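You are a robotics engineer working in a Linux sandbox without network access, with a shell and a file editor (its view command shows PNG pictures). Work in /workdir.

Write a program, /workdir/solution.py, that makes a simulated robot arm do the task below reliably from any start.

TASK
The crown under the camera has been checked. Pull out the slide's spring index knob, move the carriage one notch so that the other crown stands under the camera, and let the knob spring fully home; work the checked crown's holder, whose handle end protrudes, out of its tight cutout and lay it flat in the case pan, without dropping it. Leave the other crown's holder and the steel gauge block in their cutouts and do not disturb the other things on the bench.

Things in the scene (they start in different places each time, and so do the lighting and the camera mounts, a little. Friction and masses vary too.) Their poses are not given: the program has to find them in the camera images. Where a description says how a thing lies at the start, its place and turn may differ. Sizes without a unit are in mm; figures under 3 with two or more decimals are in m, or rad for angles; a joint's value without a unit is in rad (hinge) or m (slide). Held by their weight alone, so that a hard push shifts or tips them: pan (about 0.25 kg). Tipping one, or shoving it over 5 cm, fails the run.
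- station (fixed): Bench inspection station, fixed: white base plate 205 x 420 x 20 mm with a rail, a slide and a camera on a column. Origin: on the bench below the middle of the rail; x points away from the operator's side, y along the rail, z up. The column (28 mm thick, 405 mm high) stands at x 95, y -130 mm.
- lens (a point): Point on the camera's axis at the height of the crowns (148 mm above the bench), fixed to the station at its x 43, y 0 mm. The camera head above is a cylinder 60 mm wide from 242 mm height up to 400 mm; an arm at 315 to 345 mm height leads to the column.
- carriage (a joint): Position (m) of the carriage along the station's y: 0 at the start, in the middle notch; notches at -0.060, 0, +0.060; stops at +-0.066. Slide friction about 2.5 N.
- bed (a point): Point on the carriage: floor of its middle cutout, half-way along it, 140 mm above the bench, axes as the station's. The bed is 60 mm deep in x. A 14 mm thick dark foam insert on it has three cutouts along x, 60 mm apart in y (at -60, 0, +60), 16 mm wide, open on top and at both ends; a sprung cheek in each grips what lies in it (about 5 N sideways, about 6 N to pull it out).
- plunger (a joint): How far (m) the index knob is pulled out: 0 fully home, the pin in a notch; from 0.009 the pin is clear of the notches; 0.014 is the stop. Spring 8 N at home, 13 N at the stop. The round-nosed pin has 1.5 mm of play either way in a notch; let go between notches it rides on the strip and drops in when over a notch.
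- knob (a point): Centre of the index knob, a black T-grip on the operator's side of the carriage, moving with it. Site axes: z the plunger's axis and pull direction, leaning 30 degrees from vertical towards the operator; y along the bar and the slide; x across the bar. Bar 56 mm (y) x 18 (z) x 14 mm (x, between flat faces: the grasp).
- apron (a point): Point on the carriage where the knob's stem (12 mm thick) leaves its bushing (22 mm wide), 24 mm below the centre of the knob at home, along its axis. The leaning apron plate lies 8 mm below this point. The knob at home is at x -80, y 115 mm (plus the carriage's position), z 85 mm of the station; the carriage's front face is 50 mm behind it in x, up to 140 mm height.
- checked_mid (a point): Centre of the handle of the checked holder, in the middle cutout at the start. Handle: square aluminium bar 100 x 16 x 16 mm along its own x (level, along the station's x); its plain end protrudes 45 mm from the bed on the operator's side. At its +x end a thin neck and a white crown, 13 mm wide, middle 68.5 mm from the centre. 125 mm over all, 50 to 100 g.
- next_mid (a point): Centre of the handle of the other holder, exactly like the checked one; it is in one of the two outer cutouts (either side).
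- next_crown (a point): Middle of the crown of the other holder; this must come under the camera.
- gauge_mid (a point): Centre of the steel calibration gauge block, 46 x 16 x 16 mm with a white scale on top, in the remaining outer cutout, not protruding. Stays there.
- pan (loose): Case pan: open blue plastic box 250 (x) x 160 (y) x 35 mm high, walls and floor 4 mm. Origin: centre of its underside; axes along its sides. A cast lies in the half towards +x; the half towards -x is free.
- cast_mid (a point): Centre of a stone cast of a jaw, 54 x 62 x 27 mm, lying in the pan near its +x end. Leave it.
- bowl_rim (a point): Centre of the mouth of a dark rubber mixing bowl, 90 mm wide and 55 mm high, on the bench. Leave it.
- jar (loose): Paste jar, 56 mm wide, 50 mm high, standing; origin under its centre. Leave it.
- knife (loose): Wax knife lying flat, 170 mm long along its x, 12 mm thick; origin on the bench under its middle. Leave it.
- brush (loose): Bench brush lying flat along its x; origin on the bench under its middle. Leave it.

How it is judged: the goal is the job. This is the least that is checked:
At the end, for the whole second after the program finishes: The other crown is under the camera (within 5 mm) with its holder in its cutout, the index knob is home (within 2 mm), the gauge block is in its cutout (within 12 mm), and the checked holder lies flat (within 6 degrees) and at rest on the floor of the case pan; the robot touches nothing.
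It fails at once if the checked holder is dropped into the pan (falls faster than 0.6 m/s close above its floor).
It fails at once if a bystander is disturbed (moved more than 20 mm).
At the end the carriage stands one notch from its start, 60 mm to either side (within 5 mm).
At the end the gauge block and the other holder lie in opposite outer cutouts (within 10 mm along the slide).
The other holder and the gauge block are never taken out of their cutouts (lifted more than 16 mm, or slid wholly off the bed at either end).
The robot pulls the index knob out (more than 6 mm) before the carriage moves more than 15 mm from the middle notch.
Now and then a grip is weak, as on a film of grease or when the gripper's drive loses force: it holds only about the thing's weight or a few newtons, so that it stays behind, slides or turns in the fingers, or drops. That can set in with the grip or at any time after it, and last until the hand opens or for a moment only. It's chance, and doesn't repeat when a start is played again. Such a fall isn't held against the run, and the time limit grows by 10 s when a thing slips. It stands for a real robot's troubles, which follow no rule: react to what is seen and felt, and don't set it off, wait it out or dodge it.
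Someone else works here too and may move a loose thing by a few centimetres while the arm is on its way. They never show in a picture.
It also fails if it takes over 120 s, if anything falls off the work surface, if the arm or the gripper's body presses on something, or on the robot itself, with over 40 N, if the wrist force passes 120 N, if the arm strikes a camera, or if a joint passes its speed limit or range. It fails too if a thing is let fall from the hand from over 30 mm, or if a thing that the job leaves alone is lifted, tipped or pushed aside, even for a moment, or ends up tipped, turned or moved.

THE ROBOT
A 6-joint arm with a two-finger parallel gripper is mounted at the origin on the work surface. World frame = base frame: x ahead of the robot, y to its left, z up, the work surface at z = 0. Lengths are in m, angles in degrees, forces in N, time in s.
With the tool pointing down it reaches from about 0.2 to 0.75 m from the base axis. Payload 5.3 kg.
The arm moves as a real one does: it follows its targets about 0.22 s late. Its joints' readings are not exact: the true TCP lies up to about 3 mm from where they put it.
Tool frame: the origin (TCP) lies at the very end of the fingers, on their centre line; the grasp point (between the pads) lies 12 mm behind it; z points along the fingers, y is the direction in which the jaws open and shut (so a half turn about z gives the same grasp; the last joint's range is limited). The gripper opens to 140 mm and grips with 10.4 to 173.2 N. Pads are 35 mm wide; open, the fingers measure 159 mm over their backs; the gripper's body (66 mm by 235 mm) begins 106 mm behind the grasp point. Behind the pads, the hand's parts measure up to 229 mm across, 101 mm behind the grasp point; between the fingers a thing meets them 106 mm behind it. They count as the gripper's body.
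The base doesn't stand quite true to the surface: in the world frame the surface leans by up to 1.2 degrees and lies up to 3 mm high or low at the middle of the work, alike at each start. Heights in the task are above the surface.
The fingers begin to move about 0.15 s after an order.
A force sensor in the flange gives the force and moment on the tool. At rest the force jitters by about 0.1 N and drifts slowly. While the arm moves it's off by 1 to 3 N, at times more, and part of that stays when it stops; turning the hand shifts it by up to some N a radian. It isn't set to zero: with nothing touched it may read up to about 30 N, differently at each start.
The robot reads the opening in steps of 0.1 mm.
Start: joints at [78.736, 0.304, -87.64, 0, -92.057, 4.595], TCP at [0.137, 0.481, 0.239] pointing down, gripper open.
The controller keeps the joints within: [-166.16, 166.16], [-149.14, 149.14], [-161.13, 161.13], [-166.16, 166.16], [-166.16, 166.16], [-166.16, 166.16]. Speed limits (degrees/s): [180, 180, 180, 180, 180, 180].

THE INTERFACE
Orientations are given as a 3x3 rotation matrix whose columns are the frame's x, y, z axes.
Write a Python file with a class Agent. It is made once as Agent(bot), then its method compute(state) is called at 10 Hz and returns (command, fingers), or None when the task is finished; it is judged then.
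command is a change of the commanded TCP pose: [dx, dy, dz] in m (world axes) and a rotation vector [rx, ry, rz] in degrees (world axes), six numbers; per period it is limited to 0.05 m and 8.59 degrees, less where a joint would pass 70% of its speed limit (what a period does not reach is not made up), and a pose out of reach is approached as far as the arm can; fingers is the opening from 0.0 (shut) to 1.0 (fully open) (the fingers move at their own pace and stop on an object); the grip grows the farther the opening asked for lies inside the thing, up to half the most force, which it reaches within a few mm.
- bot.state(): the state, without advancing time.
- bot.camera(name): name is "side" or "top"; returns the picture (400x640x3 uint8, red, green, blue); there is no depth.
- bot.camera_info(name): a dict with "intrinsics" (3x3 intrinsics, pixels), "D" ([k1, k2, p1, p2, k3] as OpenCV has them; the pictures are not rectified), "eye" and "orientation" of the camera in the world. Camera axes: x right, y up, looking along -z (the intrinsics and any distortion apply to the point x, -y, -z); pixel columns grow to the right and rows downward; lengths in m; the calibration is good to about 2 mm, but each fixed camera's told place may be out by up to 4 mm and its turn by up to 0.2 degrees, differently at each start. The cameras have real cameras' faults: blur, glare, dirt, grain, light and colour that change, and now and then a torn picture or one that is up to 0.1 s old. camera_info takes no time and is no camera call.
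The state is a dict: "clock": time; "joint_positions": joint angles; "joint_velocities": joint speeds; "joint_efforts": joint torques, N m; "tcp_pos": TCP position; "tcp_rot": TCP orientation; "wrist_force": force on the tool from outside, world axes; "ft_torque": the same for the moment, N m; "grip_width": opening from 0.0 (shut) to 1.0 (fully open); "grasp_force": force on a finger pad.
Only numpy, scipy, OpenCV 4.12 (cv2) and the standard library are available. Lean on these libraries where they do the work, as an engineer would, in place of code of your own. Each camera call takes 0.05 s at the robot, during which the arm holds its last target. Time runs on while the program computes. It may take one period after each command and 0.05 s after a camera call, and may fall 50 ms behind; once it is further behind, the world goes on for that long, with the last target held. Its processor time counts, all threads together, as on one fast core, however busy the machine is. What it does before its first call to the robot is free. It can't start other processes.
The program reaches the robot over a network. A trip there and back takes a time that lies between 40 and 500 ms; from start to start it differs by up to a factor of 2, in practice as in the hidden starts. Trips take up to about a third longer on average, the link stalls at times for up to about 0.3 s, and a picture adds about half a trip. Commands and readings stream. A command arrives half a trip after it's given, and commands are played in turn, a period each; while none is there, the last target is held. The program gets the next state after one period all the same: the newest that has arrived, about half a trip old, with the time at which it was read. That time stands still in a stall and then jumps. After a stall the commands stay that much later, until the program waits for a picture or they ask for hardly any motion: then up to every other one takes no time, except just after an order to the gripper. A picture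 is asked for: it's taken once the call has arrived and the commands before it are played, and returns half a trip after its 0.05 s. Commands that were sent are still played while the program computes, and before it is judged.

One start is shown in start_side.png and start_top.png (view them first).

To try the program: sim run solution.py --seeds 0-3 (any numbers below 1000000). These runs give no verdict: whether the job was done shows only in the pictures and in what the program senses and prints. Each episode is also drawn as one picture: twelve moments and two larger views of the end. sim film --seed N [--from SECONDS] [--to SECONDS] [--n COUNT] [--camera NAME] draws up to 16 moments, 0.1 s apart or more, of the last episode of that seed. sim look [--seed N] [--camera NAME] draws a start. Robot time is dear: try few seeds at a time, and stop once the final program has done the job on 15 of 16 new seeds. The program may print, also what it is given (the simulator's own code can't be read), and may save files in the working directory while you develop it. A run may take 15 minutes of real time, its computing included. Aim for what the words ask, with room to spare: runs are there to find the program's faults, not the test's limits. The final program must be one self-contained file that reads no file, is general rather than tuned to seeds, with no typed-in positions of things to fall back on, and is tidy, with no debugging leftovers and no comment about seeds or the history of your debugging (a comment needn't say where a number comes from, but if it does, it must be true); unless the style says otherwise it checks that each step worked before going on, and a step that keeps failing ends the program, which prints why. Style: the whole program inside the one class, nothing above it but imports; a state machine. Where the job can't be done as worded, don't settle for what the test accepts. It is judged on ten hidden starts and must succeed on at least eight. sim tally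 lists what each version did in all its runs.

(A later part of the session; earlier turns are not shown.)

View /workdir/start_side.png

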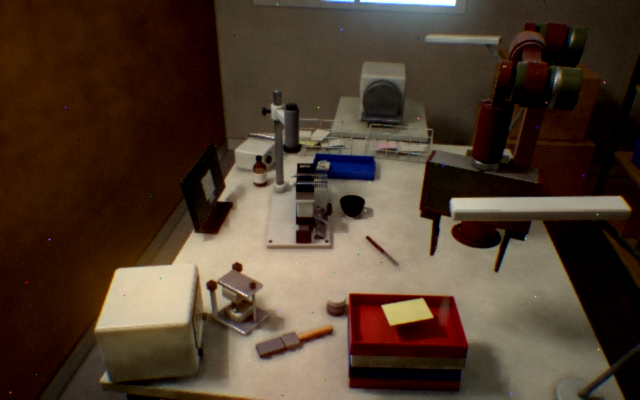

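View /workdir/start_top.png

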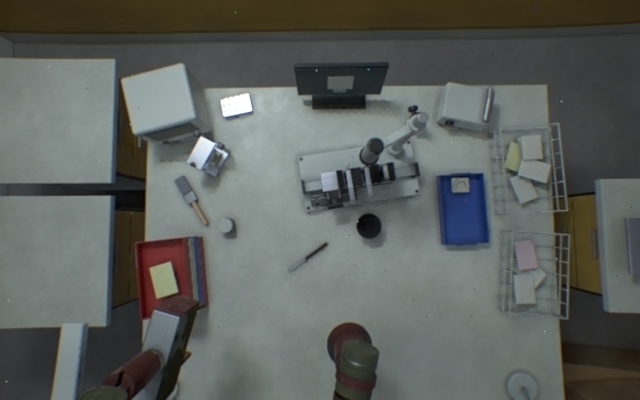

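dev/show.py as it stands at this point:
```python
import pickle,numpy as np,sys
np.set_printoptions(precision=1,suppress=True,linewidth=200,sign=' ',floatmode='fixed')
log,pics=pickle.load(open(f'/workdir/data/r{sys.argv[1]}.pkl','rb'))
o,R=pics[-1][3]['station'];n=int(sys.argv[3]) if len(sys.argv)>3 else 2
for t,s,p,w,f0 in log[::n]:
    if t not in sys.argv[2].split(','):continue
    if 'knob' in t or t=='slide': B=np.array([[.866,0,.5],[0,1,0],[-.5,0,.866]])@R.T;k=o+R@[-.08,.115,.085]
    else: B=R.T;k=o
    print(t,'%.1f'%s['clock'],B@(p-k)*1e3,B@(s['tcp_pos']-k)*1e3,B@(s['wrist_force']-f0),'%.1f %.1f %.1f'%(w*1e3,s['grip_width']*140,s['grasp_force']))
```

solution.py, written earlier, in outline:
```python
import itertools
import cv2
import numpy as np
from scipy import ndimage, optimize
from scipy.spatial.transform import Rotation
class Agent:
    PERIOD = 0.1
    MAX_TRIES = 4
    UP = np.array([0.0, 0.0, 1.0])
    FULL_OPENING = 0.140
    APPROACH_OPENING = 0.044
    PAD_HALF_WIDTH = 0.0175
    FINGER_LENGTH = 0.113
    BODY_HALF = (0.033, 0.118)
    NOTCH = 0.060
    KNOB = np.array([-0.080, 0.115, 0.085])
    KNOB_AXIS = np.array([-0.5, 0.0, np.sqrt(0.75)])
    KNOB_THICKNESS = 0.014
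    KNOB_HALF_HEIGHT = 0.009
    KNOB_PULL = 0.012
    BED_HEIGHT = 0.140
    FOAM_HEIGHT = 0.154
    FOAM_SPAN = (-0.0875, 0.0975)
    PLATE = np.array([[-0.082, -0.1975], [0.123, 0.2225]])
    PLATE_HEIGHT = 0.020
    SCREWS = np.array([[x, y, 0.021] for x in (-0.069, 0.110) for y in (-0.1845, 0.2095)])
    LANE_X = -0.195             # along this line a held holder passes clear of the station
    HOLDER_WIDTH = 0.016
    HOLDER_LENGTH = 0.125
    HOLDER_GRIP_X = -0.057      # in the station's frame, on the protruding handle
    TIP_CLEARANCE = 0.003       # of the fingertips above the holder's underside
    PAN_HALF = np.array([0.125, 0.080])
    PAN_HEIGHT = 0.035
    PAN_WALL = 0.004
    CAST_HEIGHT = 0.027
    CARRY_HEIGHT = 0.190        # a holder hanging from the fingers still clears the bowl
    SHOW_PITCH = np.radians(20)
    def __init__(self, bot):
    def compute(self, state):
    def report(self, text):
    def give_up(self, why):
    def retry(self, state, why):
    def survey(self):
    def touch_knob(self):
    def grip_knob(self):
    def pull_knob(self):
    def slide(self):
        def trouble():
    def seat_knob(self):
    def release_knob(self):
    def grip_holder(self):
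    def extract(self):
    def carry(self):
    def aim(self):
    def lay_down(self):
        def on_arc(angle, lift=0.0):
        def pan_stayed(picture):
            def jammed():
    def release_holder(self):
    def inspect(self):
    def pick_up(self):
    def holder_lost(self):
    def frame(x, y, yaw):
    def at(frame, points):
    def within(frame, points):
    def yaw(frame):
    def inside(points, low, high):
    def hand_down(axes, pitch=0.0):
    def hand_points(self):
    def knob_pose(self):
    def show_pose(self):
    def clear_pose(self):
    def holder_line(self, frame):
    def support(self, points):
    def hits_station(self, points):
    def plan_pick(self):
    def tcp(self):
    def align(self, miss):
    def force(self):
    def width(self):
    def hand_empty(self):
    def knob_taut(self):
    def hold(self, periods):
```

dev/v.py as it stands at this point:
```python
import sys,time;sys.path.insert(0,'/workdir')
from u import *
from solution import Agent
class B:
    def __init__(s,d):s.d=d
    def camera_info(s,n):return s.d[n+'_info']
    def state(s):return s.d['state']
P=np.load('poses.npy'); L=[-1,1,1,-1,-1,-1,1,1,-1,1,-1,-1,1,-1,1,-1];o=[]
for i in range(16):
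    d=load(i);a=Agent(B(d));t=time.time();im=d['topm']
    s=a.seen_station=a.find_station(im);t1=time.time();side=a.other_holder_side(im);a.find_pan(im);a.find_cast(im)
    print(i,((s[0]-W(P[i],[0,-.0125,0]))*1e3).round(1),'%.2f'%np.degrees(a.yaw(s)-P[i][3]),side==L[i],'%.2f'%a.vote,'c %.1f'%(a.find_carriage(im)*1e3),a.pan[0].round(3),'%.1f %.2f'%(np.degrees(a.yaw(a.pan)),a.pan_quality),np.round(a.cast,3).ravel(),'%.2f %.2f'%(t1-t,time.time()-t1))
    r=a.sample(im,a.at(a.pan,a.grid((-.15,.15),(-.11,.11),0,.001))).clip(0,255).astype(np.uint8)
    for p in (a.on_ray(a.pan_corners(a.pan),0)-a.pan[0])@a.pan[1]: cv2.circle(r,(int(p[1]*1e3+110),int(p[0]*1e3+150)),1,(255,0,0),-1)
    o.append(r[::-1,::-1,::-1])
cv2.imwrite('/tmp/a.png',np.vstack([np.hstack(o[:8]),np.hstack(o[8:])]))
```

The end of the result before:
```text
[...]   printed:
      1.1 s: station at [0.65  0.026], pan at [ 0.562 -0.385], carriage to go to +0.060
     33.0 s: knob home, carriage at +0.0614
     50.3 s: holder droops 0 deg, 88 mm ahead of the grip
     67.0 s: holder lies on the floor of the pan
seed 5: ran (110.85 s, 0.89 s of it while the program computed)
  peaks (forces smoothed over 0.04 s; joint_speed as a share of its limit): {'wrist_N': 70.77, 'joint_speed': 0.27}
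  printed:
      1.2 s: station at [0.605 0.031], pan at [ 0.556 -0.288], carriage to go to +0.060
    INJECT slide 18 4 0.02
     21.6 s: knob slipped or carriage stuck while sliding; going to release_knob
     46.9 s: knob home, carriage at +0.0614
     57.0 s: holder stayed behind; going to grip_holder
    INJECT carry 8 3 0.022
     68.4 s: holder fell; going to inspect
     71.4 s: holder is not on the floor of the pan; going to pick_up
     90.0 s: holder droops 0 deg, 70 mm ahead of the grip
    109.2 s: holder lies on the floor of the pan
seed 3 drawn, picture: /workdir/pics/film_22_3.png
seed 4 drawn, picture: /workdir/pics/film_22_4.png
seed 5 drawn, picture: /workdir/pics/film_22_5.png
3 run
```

```bash
cd /workdir; cat > dev/pics.py <<'E'
import pickle,numpy as np,cv2,sys,itertools
o=[]
for s in sys.argv[1:]:
    log,pics=pickle.load(open(f'/workdir/data/r{s}.pkl','rb'))
    print(s,' '.join('%s:%.1f'%(k,next(g)[1]['clock']) for k,g in itertools.groupby(log,lambda l:l[0])))
    for p in pics:
        if p[0] in('aim','lay_down','inspect'):
            im=p[2][110:290,290:500].astype(float);im=(im/np.percentile(im,98)*240).clip(0,255).astype(np.uint8)
            im=cv2.resize(im,None,fx=1.9,fy=1.9,interpolation=2);cv2.putText(im,f"{s} {p[0]} {p[1]['clock']:.0f}",(3,14),0,.5,(255,0,0));o.append(im)
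while len(o)%4:o.append(o[0]*0)
cv2.imwrite('/tmp/a.png',np.vstack([np.hstack(o[i:i+4]) for i in range(0,len(o),4)])[...,::-1])
E
python3 dev/pics.py 3 4 5; python3 dev/show.py 3 extract 2 | head -22;  python3 dev/show.py 4 extract,lay_down 3; python3 dev/show.py 5 slide,release_knob,pull_knob 3
```

View /tmp/a.png

```text
3 survey:0.0 touch_knob:0.0 grip_knob:10.7 pull_knob:16.9 slide:21.3 seat_knob:25.2 release_knob:32.2 grip_holder:35.5 extract:44.0 grip_holder:45.8 extract:52.7 carry:56.0 aim:59.4 lay_down:59.5 release_holder:73.0 inspect:76.1
4 survey:0.0 touch_knob:0.0 grip_knob:10.2 pull_knob:16.9 slide:20.1 seat_knob:24.1 release_knob:30.5 grip_holder:33.0 extract:41.9 carry:45.2 aim:49.0 lay_down:49.1 release_holder:60.9 inspect:63.3
5 survey:0.0 touch_knob:0.0 grip_knob:9.7 pull_knob:16.4 slide:19.4 release_knob:21.6 touch_knob:24.0 grip_knob:27.9 pull_knob:33.8 slide:36.1 seat_knob:39.4 release_knob:44.2 grip_holder:46.9 extract:55.3 grip_holder:57.0 extract:63.4 carry:66.8 inspect:68.4 pick_up:70.1 carry:85.4 aim:88.7 lay_down:88.8 release_holder:102.8 inspect:105.2
extract 44.0 [-58.6  59.3 143.0] [-53.8  60.6 143.9] [ 0.4  0.9  0.5] 8.0 16.0 6.3
extract 44.3 [-62.9  59.3 143.1] [-53.8  60.6 143.9] [ 0.2  1.1  0.3] 8.0 16.0 6.3
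extract 44.4 [-69.3  59.3 143.2] [-53.8  60.6 143.9] [ 0.1  1.0  0.4] 8.0 16.0 6.3
extract 44.6 [-77.1  59.3 143.3] [-54.3  60.6 143.4] [ 0.8  1.7  0.5] 8.0 16.0 6.3
extract 44.9 [-85.8  59.3 143.5] [-57.7  60.5 139.5] [ 0.9  2.2 -0.5] 8.0 16.0 6.3
extract 45.0 [-94.6  59.3 143.6] [-61.4  60.4 140.7] [ 0.6  3.0 -0.3] 8.0 16.0 6.3
extract 45.2 [-102.9   59.3  143.7] [-67.5  60.2 143.2] [ 1.0  2.4 -0.4] 8.0 16.0 6.3
extract 45.5 [-110.1   59.3  143.9] [-76.9  59.8 144.3] [ 0.8  2.6  0.3] 8.0 15.8 6.3
extract 45.6 [-115.6   59.3  143.9] [-84.5  59.5 144.6] [ 0.4  2.6 -0.1] 8.0 15.6 6.3
extract 52.8 [-58.6  60.0 143.0] [-53.8  60.6 144.0] [-1.0 -1.8 -0.2] 8.0 15.5 86.6
extract 53.0 [-62.9  60.0 143.1] [-53.8  60.6 144.0] [-1.2 -1.7 -0.8] 8.0 15.5 86.6
extract 53.2 [-69.3  60.0 143.2] [-53.8  60.6 144.0] [-1.0 -1.7 -0.4] 8.0 15.5 86.6
extract 53.4 [-77.1  60.0 143.3] [-53.9  60.6 143.8] [-0.4 -1.1 11.6] 8.0 15.5 86.6
extract 53.7 [-85.8  60.0 143.5] [-54.0  60.6 143.5] [ 7.4 -0.5 20.5] 8.0 15.5 86.6
extract 53.9 [-94.6  60.0 143.6] [-57.7  60.5 143.4] [  9.7   2.0  18.4] 8.0 15.5 86.6
extract 54.0 [-102.9   60.0  143.7] [-64.6  60.3 143.3] [  9.2   1.9  18.2] 8.0 15.5 86.6
extract 54.2 [-110.1   60.0  143.9] [-72.1  59.9 143.3] [  9.3   2.2  16.4] 8.0 15.5 86.6
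extract 54.4 [-115.6   60.0  143.9] [-81.3  59.6 143.3] [  9.6   2.3  14.8] 8.0 15.5 86.6
extract 54.6 [-118.6   60.0  144.0] [-89.0  59.3 143.2] [  9.1   2.5  14.4] 8.0 15.5 86.6
extract 54.9 [-120.5   60.0  144.9] [-96.4  59.0 143.2] [  8.5   2.7  13.9] 8.0 15.5 86.6
extract 55.0 [-130.9   60.0  151.2] [-102.0   58.8  143.2] [  7.8   3.1  13.5] 8.0 15.5 86.6
extract 55.3 [-147.6   60.0  161.3] [-109.3   58.4  142.8] [ 0.4 -1.6  3.4] 8.0 15.5 86.6
extract 42.1 [-60.4  61.4 143.1] [-52.0  58.2 142.5] [-0.6 -2.4 -2.4] 8.0 15.6 86.6
extract 42.4 [-69.3  61.4 143.2] [-52.2  58.2 143.1] [ 1.9 -1.3 -3.9] 8.0 15.6 86.6
extract 42.7 [-81.4  61.4 143.4] [-55.4  57.2 144.7] [ 6.8  2.8 -1.3] 8.0 15.6 86.6
extract 43.0 [-94.6  61.4 143.6] [-63.5  55.5 145.2] [ 6.7  2.6 -1.2] 8.0 15.6 86.6
extract 43.3 [-106.7   61.4  143.8] [-74.7  55.5 145.4] [ 6.8  1.6 -1.4] 8.0 15.6 86.6
extract 43.6 [-115.6   61.4  143.9] [-88.5  55.5 145.7] [ 6.8  2.2 -0.7] 8.0 15.6 86.6
extract 43.9 [-119.0   61.4  144.0] [-100.3   55.5  145.8] [ 5.1  1.6 -1.1] 8.0 15.6 86.6
extract 44.1 [-130.9   61.4  151.2] [-109.2   55.5  145.3] [ 1.4 -2.0 -0.7] 8.0 15.6 86.6
extract 44.5 [-157.0   61.4  167.0] [-114.7   57.9  145.1] [ 1.6 -2.8 -1.5] 8.0 15.6 86.6
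extract 44.7 [-183.1   61.4  182.8] [-121.8   59.5  150.9] [ 0.7  0.2 -1.1] 8.0 15.6 86.6
extract 45.1 [-195.0   61.4  190.0] [-151.1   59.1  167.7] [-0.2 -0.2 -1.7] 8.0 15.6 86.6
lay_down 50.6 [-138.8 -389.7  172.0] [-138.2 -385.2  190.6] [-0.7 -0.1 -1.4] 8.0 15.6 86.6
lay_down 50.9 [-129.1 -406.8  131.2] [-137.3 -385.8  189.0] [-3.0 -0.5 -1.1] 8.0 15.6 86.6
lay_down 51.2 [-118.7 -425.2   87.0] [-132.8 -396.0  167.1] [-1.4 -0.2 -1.2] 8.0 15.6 86.6
lay_down 51.5 [-112.2 -436.8   59.2] [-122.6 -413.0  125.3] [-0.4 -0.2 -0.8] 8.0 15.6 86.6
lay_down 51.8 [-111.6 -437.7   57.0] [-111.8 -428.9   91.1] [-0.5 -0.7 -0.4] 8.0 15.6 86.6
lay_down 52.1 [-111.6 -437.7   57.0] [-106.0 -440.4   60.6] [-0.2 -0.7 -1.1] 8.0 15.6 86.6
lay_down 52.4 [-111.6 -437.7   57.0] [-106.3 -440.9   58.1] [-0.4 -0.9 -0.6] 8.0 15.6 86.6
lay_down 54.0 [-111.5 -437.9   53.9] [-106.8 -440.7   57.6] [-0.7 -1.0 -0.3] 8.0 15.6 86.6
lay_down 54.2 [-111.1 -438.3   41.9] [-106.8 -440.7   57.6] [-0.5 -0.9 -0.2] 8.0 15.6 86.6
lay_down 54.5 [-110.5 -438.8   28.4] [-106.9 -440.6   55.1] [-1.4 -0.5 -0.5] 8.0 15.6 86.6
lay_down 54.8 [-110.3 -439.0   22.0] [-105.5 -441.4   43.0] [-0.4 -1.4 -0.4] 8.0 15.6 86.6
lay_down 55.1 [-110.3 -439.0   22.0] [-105.5 -441.4   28.7] [-0.2 -0.5 -0.8] 8.0 15.6 86.6
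lay_down 55.5 [-110.3 -439.0   22.0] [-105.2 -441.6   23.1] [-0.8 -0.6 -0.9] 8.0 15.6 86.6
lay_down 55.7 [-110.3 -439.0   22.0] [-105.2 -441.6   22.7] [-0.7 -1.1 -0.6] 8.0 15.6 86.6
lay_down 56.0 [-110.3 -439.0   21.7] [-105.2 -441.6   22.6] [-0.1  0.2  0.0] 15.0 15.6 86.6
lay_down 56.3 [-110.3 -439.0   20.8] [-105.2 -441.6   22.6] [-0.2  0.0 -0.0] 15.0 15.6 86.6
lay_down 56.6 [-110.3 -439.0   19.9] [-105.4 -441.5   22.3] [ 0.2 -0.1  0.0] 15.0 15.8 34.6
lay_down 56.9 [-110.3 -439.0   19.0] [-105.1 -441.7   21.6] [ 0.0 -0.3 -0.1] 15.0 15.8 34.6
lay_down 57.2 [-110.3 -439.0   18.1] [-105.2 -441.6   20.5] [-0.0 -0.2  0.2] 15.0 15.8 34.6
lay_down 57.5 [-110.3 -439.0   17.2] [-105.2 -441.6   19.5] [ 0.1 -0.1 -0.1] 15.0 15.8 34.6
lay_down 57.9 [-110.3 -439.0   16.3] [-105.5 -442.1   18.6] [ 0.5  0.0  0.5] 15.0 15.8 34.6
lay_down 58.1 [-110.3 -439.0   15.4] [-105.5 -442.1   17.9] [ 0.0 -0.4  0.2] 15.0 15.8 34.6
lay_down 58.4 [-110.3 -439.0   14.5] [-105.5 -442.1   16.8] [-0.1 -0.3 -0.1] 15.0 15.8 34.6
lay_down 58.8 [-110.3 -439.0   13.6] [-105.5 -442.1   15.9] [ 0.2  0.1  0.4] 15.0 15.8 34.6
lay_down 59.0 [-110.3 -439.0   12.7] [-105.5 -442.1   15.2] [-0.1 -0.1  0.6] 15.0 15.8 34.6
lay_down 59.3 [-110.3 -439.0   11.8] [-105.5 -442.1   14.2] [ 0.1  0.3  0.6] 15.0 15.8 34.6
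lay_down 59.6 [-110.3 -439.0   10.9] [-105.5 -442.1   13.2] [ 0.3  0.5  0.2] 15.0 15.8 34.6
lay_down 59.9 [-110.3 -439.0   10.0] [-105.5 -442.1   12.4] [ 0.1 -0.0  0.2] 15.0 15.8 34.6
lay_down 60.2 [-110.3 -439.0    9.1] [-105.5 -442.1   11.4] [ 0.1  0.2  0.4] 15.0 15.8 34.6
lay_down 60.5 [-110.3 -439.0    8.2] [-105.5 -442.1   10.8] [-0.5  0.3  2.5] 15.0 15.8 34.6
lay_down 60.8 [-110.3 -439.0    9.6] [-105.1 -442.4   10.8] [-0.9  1.3  9.7] 15.0 15.8 34.6
pull_knob 16.6 [ 0.0 -0.0 -9.4] [  4.2   0.2 -12.8] [ 0.0  0.2 -1.3] 6.0 13.7 86.6
pull_knob 16.9 [ 0.0 -0.0 -4.2] [  4.2   0.2 -12.8] [-0.3 -0.1 -1.6] 6.0 13.7 86.6
pull_knob 17.2 [ 0.0 -0.0 -0.3] [  4.2  -0.5 -12.5] [ 7.2  2.6 -9.8] 6.0 13.7 86.6
pull_knob 17.5 [ 0.0 -0.0 -0.0] [ 4.3 -1.6 -8.9] [  6.2   6.6 -11.7] 6.0 13.7 86.6
pull_knob 17.9 [ 0.0 -0.0 -0.0] [ 4.3 -2.5 -5.1] [  7.8   2.2 -11.9] 6.0 13.7 86.6
pull_knob 18.1 [ 0.0 -0.0 -0.0] [ 4.3 -2.9 -4.4] [  8.3   2.3 -12.4] 6.0 13.7 86.6
pull_knob 18.4 [ 0.0  2.6  3.0] [ 4.3 -2.9 -4.4] [  7.9   2.4 -12.4] 6.0 13.7 86.6
pull_knob 18.7 [ 0.0  3.1  3.5] [ 4.3 -2.9 -4.2] [  9.5   0.1 -12.8] 6.0 13.7 86.6
pull_knob 19.0 [ 0.0  3.1  3.5] [ 4.3 -1.3 -1.8] [ 11.2  -2.6 -13.2] 6.0 13.7 86.6
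pull_knob 19.3 [ 0.0  3.1  3.5] [ 4.3 -0.4 -0.9] [ 11.7  -2.6 -13.3] 6.0 13.7 86.6
slide 19.6 [ 0.0  4.6  3.5] [ 4.3 -0.3 -0.8] [ 11.8  -2.8 -13.3] 6.0 13.7 86.6
slide 19.9 [ 0.0  9.0  3.5] [ 4.3 -0.2 -0.8] [ 11.9  -2.9 -13.5] 6.0 13.7 86.6
slide 20.2 [  0.0  15.4   3.5] [ 4.3  1.8 -0.2] [ 10.9  -3.2 -13.9] 6.0 13.7 86.6
slide 20.5 [  0.0  23.2   3.5] [ 4.3  6.4  1.2] [ 13.0  -3.1 -24.0] 6.0 13.7 86.6
slide 20.8 [  0.0  31.8   3.5] [  4.3  11.9   1.2] [ 10.6  -3.4 -24.7] 6.0 13.7 86.6
slide 21.1 [  0.0  40.6   3.5] [  4.3  19.8   1.2] [ 11.3  -3.5 -23.6] 20.0 13.7 86.6
slide 21.4 [  0.0  48.7   3.5] [  4.2  28.3   1.1] [ 10.7  -3.4 -23.4] 20.0 13.7 86.6
release_knob 21.7 [  0.0  51.2   3.5] [  3.4  37.1   1.8] [-0.2 -0.3 -0.4] 44.0 19.4 0.0
release_knob 22.1 [  0.0  51.2   3.5] [  4.3  48.2   2.6] [-3.8 -1.1  2.2] 44.0 13.7 21.7
release_knob 23.6 [  0.0  51.2  26.8] [  4.4  51.3   2.7] [ 0.5 -0.4 -0.2] 44.0 44.0 0.0
release_knob 23.9 [  0.0  51.2  50.0] [  3.9  51.6   3.2] [ 0.1  0.3 -1.7] 44.0 44.0 0.0
pull_knob 34.1 [ 0.0 33.3 -0.0] [ 4.2 33.5 -4.1] [-3.2  2.0  5.6] 6.0 13.7 86.5
pull_knob 34.4 [ 0.0 33.3 -0.0] [ 4.2 33.5 -4.1] [-3.2  1.8  5.4] 6.0 13.7 86.5
pull_knob 34.7 [ 0.0 33.3 -0.0] [ 4.2 33.5 -4.1] [-3.3  2.0  5.7] 6.0 13.7 86.5
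pull_knob 35.0 [  0.0  33.3   0.8] [ 4.2 33.5 -4.1] [-3.3  2.3  5.4] 6.0 13.7 86.5
pull_knob 35.3 [  0.0  33.3   3.2] [ 4.2 33.5 -4.1] [-3.5  2.0  5.5] 6.0 13.7 86.5
pull_knob 35.6 [  0.0  33.3   3.2] [ 4.2 33.3 -4.0] [ -0.3   3.4 -10.6] 6.0 13.7 86.5
pull_knob 35.9 [  0.0  33.3   3.2] [ 4.3 31.7 -2.3] [ -0.1   2.6 -12.9] 6.0 13.7 86.5
slide 36.2 [  0.0  34.7   3.2] [ 4.3 31.6 -2.1] [  0.2   2.8 -12.9] 6.0 13.7 86.5
slide 36.4 [  0.0  40.7   3.2] [ 4.3 31.6 -2.1] [  0.1   2.5 -12.5] 6.0 13.7 86.5
slide 36.8 [  0.0  49.0   3.2] [ 4.1 32.5 -1.9] [ 11.3  -2.5 -13.0] 6.0 13.7 86.5
slide 37.1 [  0.0  56.8   3.2] [ 4.2 37.3 -0.6] [ 10.5  -3.0 -13.4] 6.0 13.7 86.5
slide 37.2 [  0.0  61.5   3.2] [ 4.2 40.0 -0.4] [ 10.3  -3.2 -13.2] 6.0 13.7 86.5
slide 37.7 [  0.0  61.8   3.2] [ 4.1 50.8 -0.4] [ 10.1  -3.4 -13.2] 6.0 13.7 86.5
slide 38.0 [  0.0  61.8   3.2] [ 4.0 55.8 -0.5] [ 10.0  -2.4 -13.5] 6.0 13.7 86.5
slide 38.3 [  0.0  61.8   3.2] [ 4.0 58.1 -0.5] [  9.7  -2.9 -13.4] 6.0 13.7 86.5
slide 38.6 [  0.0  63.8   3.2] [ 4.0 58.2 -0.5] [  9.7  -3.0 -13.8] 6.0 13.7 86.5
slide 38.9 [  0.0  63.8   3.2] [ 4.0 58.5 -0.5] [  9.4  -3.4 -13.4] 6.0 13.7 86.5
slide 39.2 [  0.0  63.8   3.2] [ 4.0 60.2 -0.6] [  9.3  -2.8 -13.1] 6.0 13.7 86.5
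release_knob 44.3 [ 0.0 63.8 -9.6] [  3.7  62.0 -10.7] [12.6 -2.6 -8.7] 44.0 13.7 86.5
release_knob 44.6 [ 0.0 63.8 -9.6] [  3.8  62.0 -10.7] [12.6 -2.1 -8.8] 44.0 13.7 86.5
release_knob 46.3 [  0.0  63.8   9.3] [  4.7  63.8 -10.5] [-0.2  0.0 -0.4] 44.0 44.0 0.0
release_knob 46.6 [  0.0  63.8  40.7] [ 3.5 64.2 -9.7] [ 0.0 -0.1 -1.7] 44.0 44.0 0.0
```

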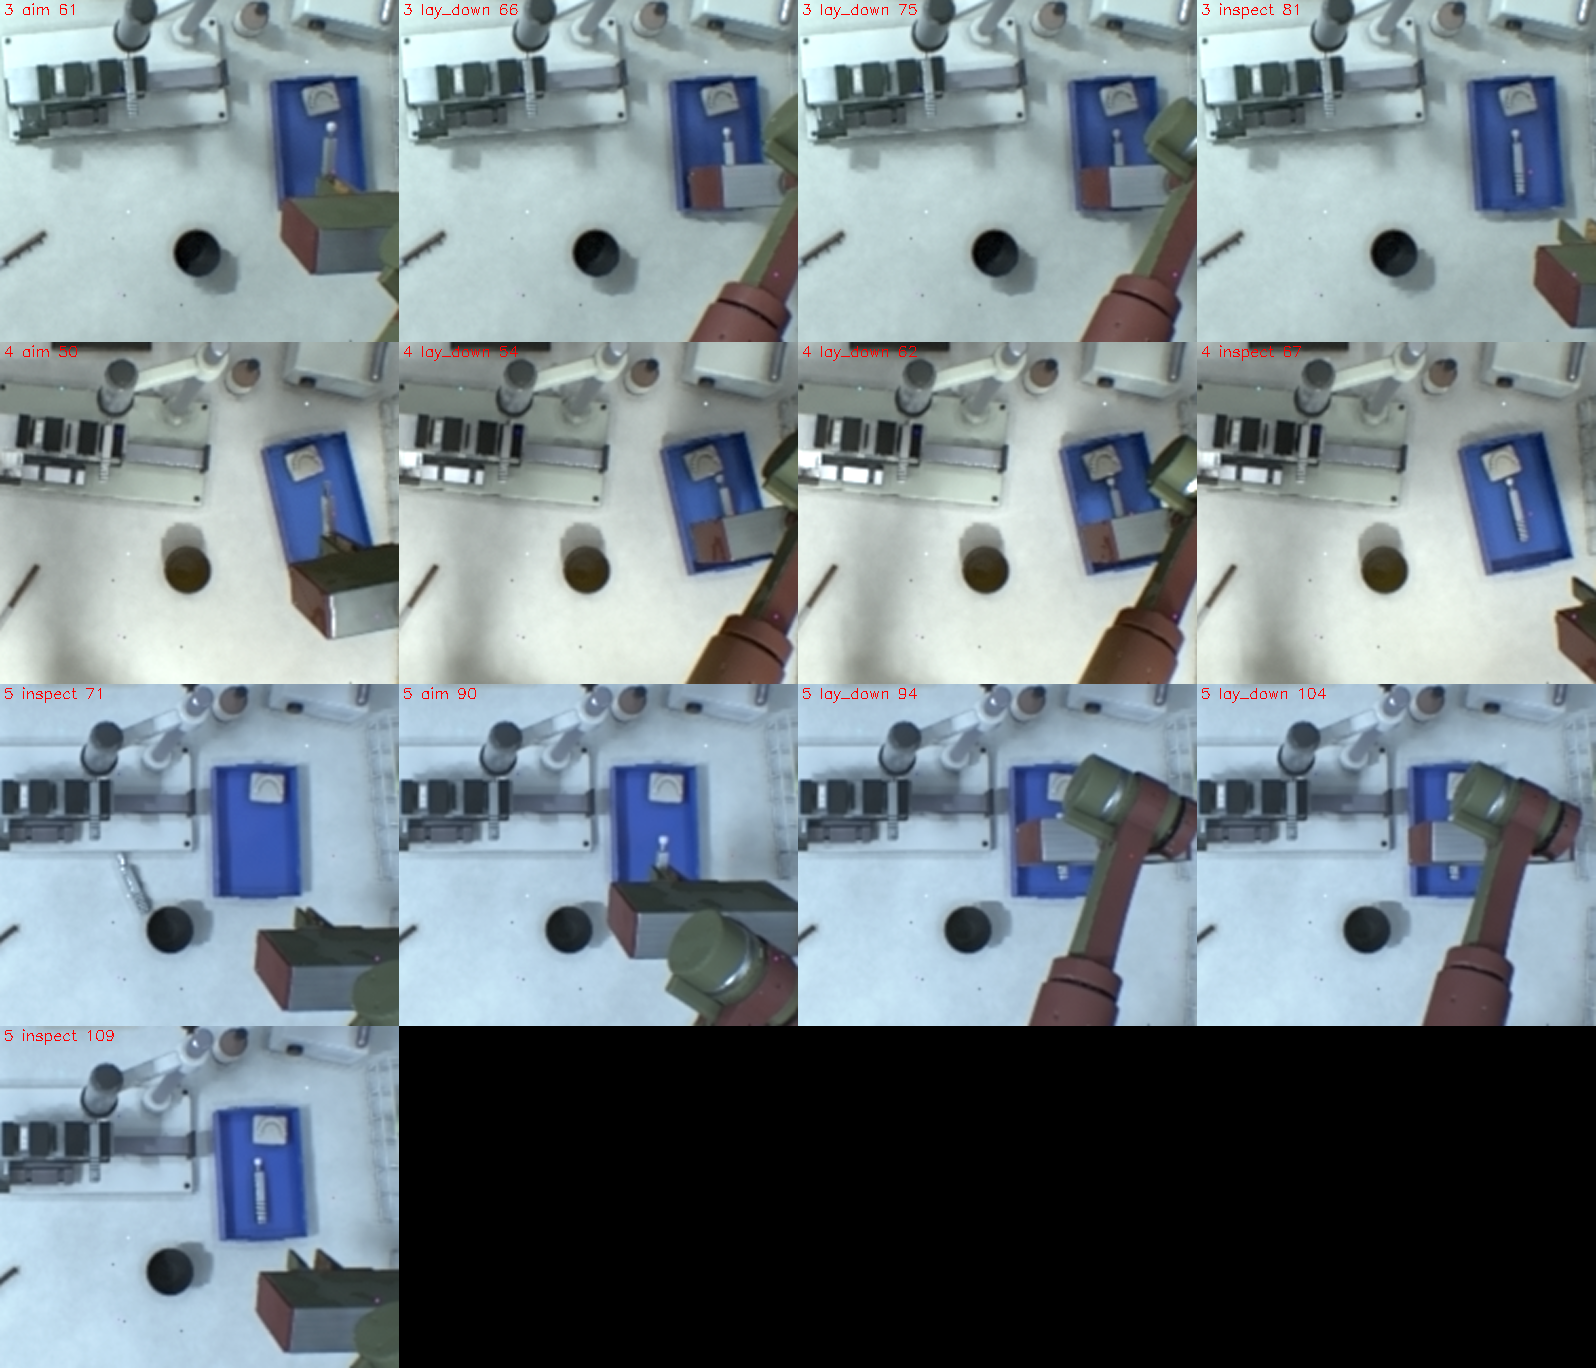

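```bash
cd /workdir; cat > dev/re.txt <<'E'
E
cat > dev/rl.py <<'E'
import sys,pickle,numpy as np,cv2;sys.path.insert(0,'/workdir')
from solution import Agent
def pics(seed,name):
    log,P=pickle.load(open(f'/workdir/data/r{seed}.pkl','rb'))
    for n,now,im,d in P:
        if n==name:
            a=Agent.__new__(Agent);a.__dict__.update(d);a.now=now
            a.backgrounds=[q[2].astype(np.float32) for q in P if q[0]=='survey'][-1:]+[q[2].astype(np.float32) for q in P if q[0]=='release_knob'][-1:]
            yield a,im.astype(np.float32)
E
cd dev; python3 - <<'E'
from rl import *
np.set_printoptions(precision=2,suppress=True,linewidth=250)
log,_=pickle.load(open('/workdir/data/r5.pkl','rb'))
for t,s,p,w,f0 in log:
    f=s['wrist_force']-f0
    if np.linalg.norm(f)>28 and t!='survey':print(t,s['clock'],f,p,s['tcp_pos'])
o=[]
for s in(3,4,5):
  for a,im in pics(s,'aim'):
    pale=1-a.blueness(im);g=a.tcp()-.005*a.rot[:,2]
    P=g+a.grid((0,.14),(-.03,.03),0,.001)*[1,-1,1]@a.rot.T
    lb=np.log((im[...,2]+8)/(im[...,:2].mean(2)+8))
    o+=[a.sample(im,P)[::-1,::-1,::-1]*1.5,np.dstack([a.sample(pale,P)[::-1,::-1]*255]*3),np.dstack([255-200*a.sample(lb,P)[::-1,::-1]]*3)]
    print((a.sample(pale,P)[::3,24:37].mean(1)*10).round().astype(int))
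cv2.imwrite('/tmp/a.png',cv2.resize(np.hstack(o).clip(0,255).astype(np.uint8),None,fx=3,fy=3))
E
```

View /tmp/a.png

```text
grip_knob 9.9417 [-20.07  -2.03  24.19] [0.52 0.15 0.1 ] [0.52 0.15 0.09]
grip_knob 10.0417 [-20.24  -1.78  24.35] [0.52 0.15 0.1 ] [0.52 0.15 0.09]
pick_up 83.4167 [-19.05  26.59  33.98] [ 0.46 -0.07  0.  ] [ 0.46 -0.06  0.  ]
pick_up 83.525 [-21.56  30.37  37.8 ] [ 0.46 -0.07  0.  ] [ 0.46 -0.06  0.  ]
pick_up 83.6083 [-22.33  31.78  39.06] [ 0.46 -0.07  0.  ] [ 0.46 -0.06  0.  ]
pick_up 83.7167 [-22.73  32.83  39.47] [ 0.46 -0.07  0.  ] [ 0.46 -0.06  0.  ]
pick_up 83.7833 [-22.97  32.64  39.36] [ 0.46 -0.07  0.  ] [ 0.46 -0.06  0.  ]
pick_up 83.9083 [-23.04  32.96  39.69] [ 0.46 -0.07  0.  ] [ 0.46 -0.06  0.  ]
pick_up 84.0167 [-22.96  33.18  39.77] [ 0.46 -0.07  0.  ] [ 0.46 -0.06  0.  ]
pick_up 84.1083 [-22.9   32.98  39.69] [ 0.46 -0.07  0.  ] [ 0.46 -0.06  0.  ]
pick_up 84.2 [-22.96  32.86  39.83] [ 0.46 -0.07  0.  ] [ 0.46 -0.06  0.  ]
pick_up 84.3 [-22.86  32.83  39.8 ] [ 0.46 -0.07  0.  ] [ 0.46 -0.06  0.  ]
pick_up 84.35 [-23.05  33.07  39.89] [ 0.46 -0.07  0.  ] [ 0.46 -0.06  0.  ]
pick_up 84.4833 [-18.96  -1.46  26.7 ] [ 0.46 -0.07  0.  ] [ 0.46 -0.07  0.  ]
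[10 10 10 10 10 10 10 10 10 10 10 10 10 10 10 10 10 10 10 10 10 10 10 10 10 10 10 10  9  8  6  5  6  7  9 10 10  9  7  3  0  0  0  1  6  9 10]
[10 10 10 10 10 10 10 10  9  9  8  8  8  8  8  8  8  8  9  9  8  8  8  8  8  8  7  7  5  3  2  1  1  1  2  2  1  1  0  0  0  0  0  0  0  1  1]
[10 10 10 10 10 10 10 10 10 10 10 10 10 10  8  5  4  4  5  6  8  8  7  5  1  0  0  0  0  0  0  0  0  0  0  0  0  0  0  0  0  1  6 10 10 10 10]
```

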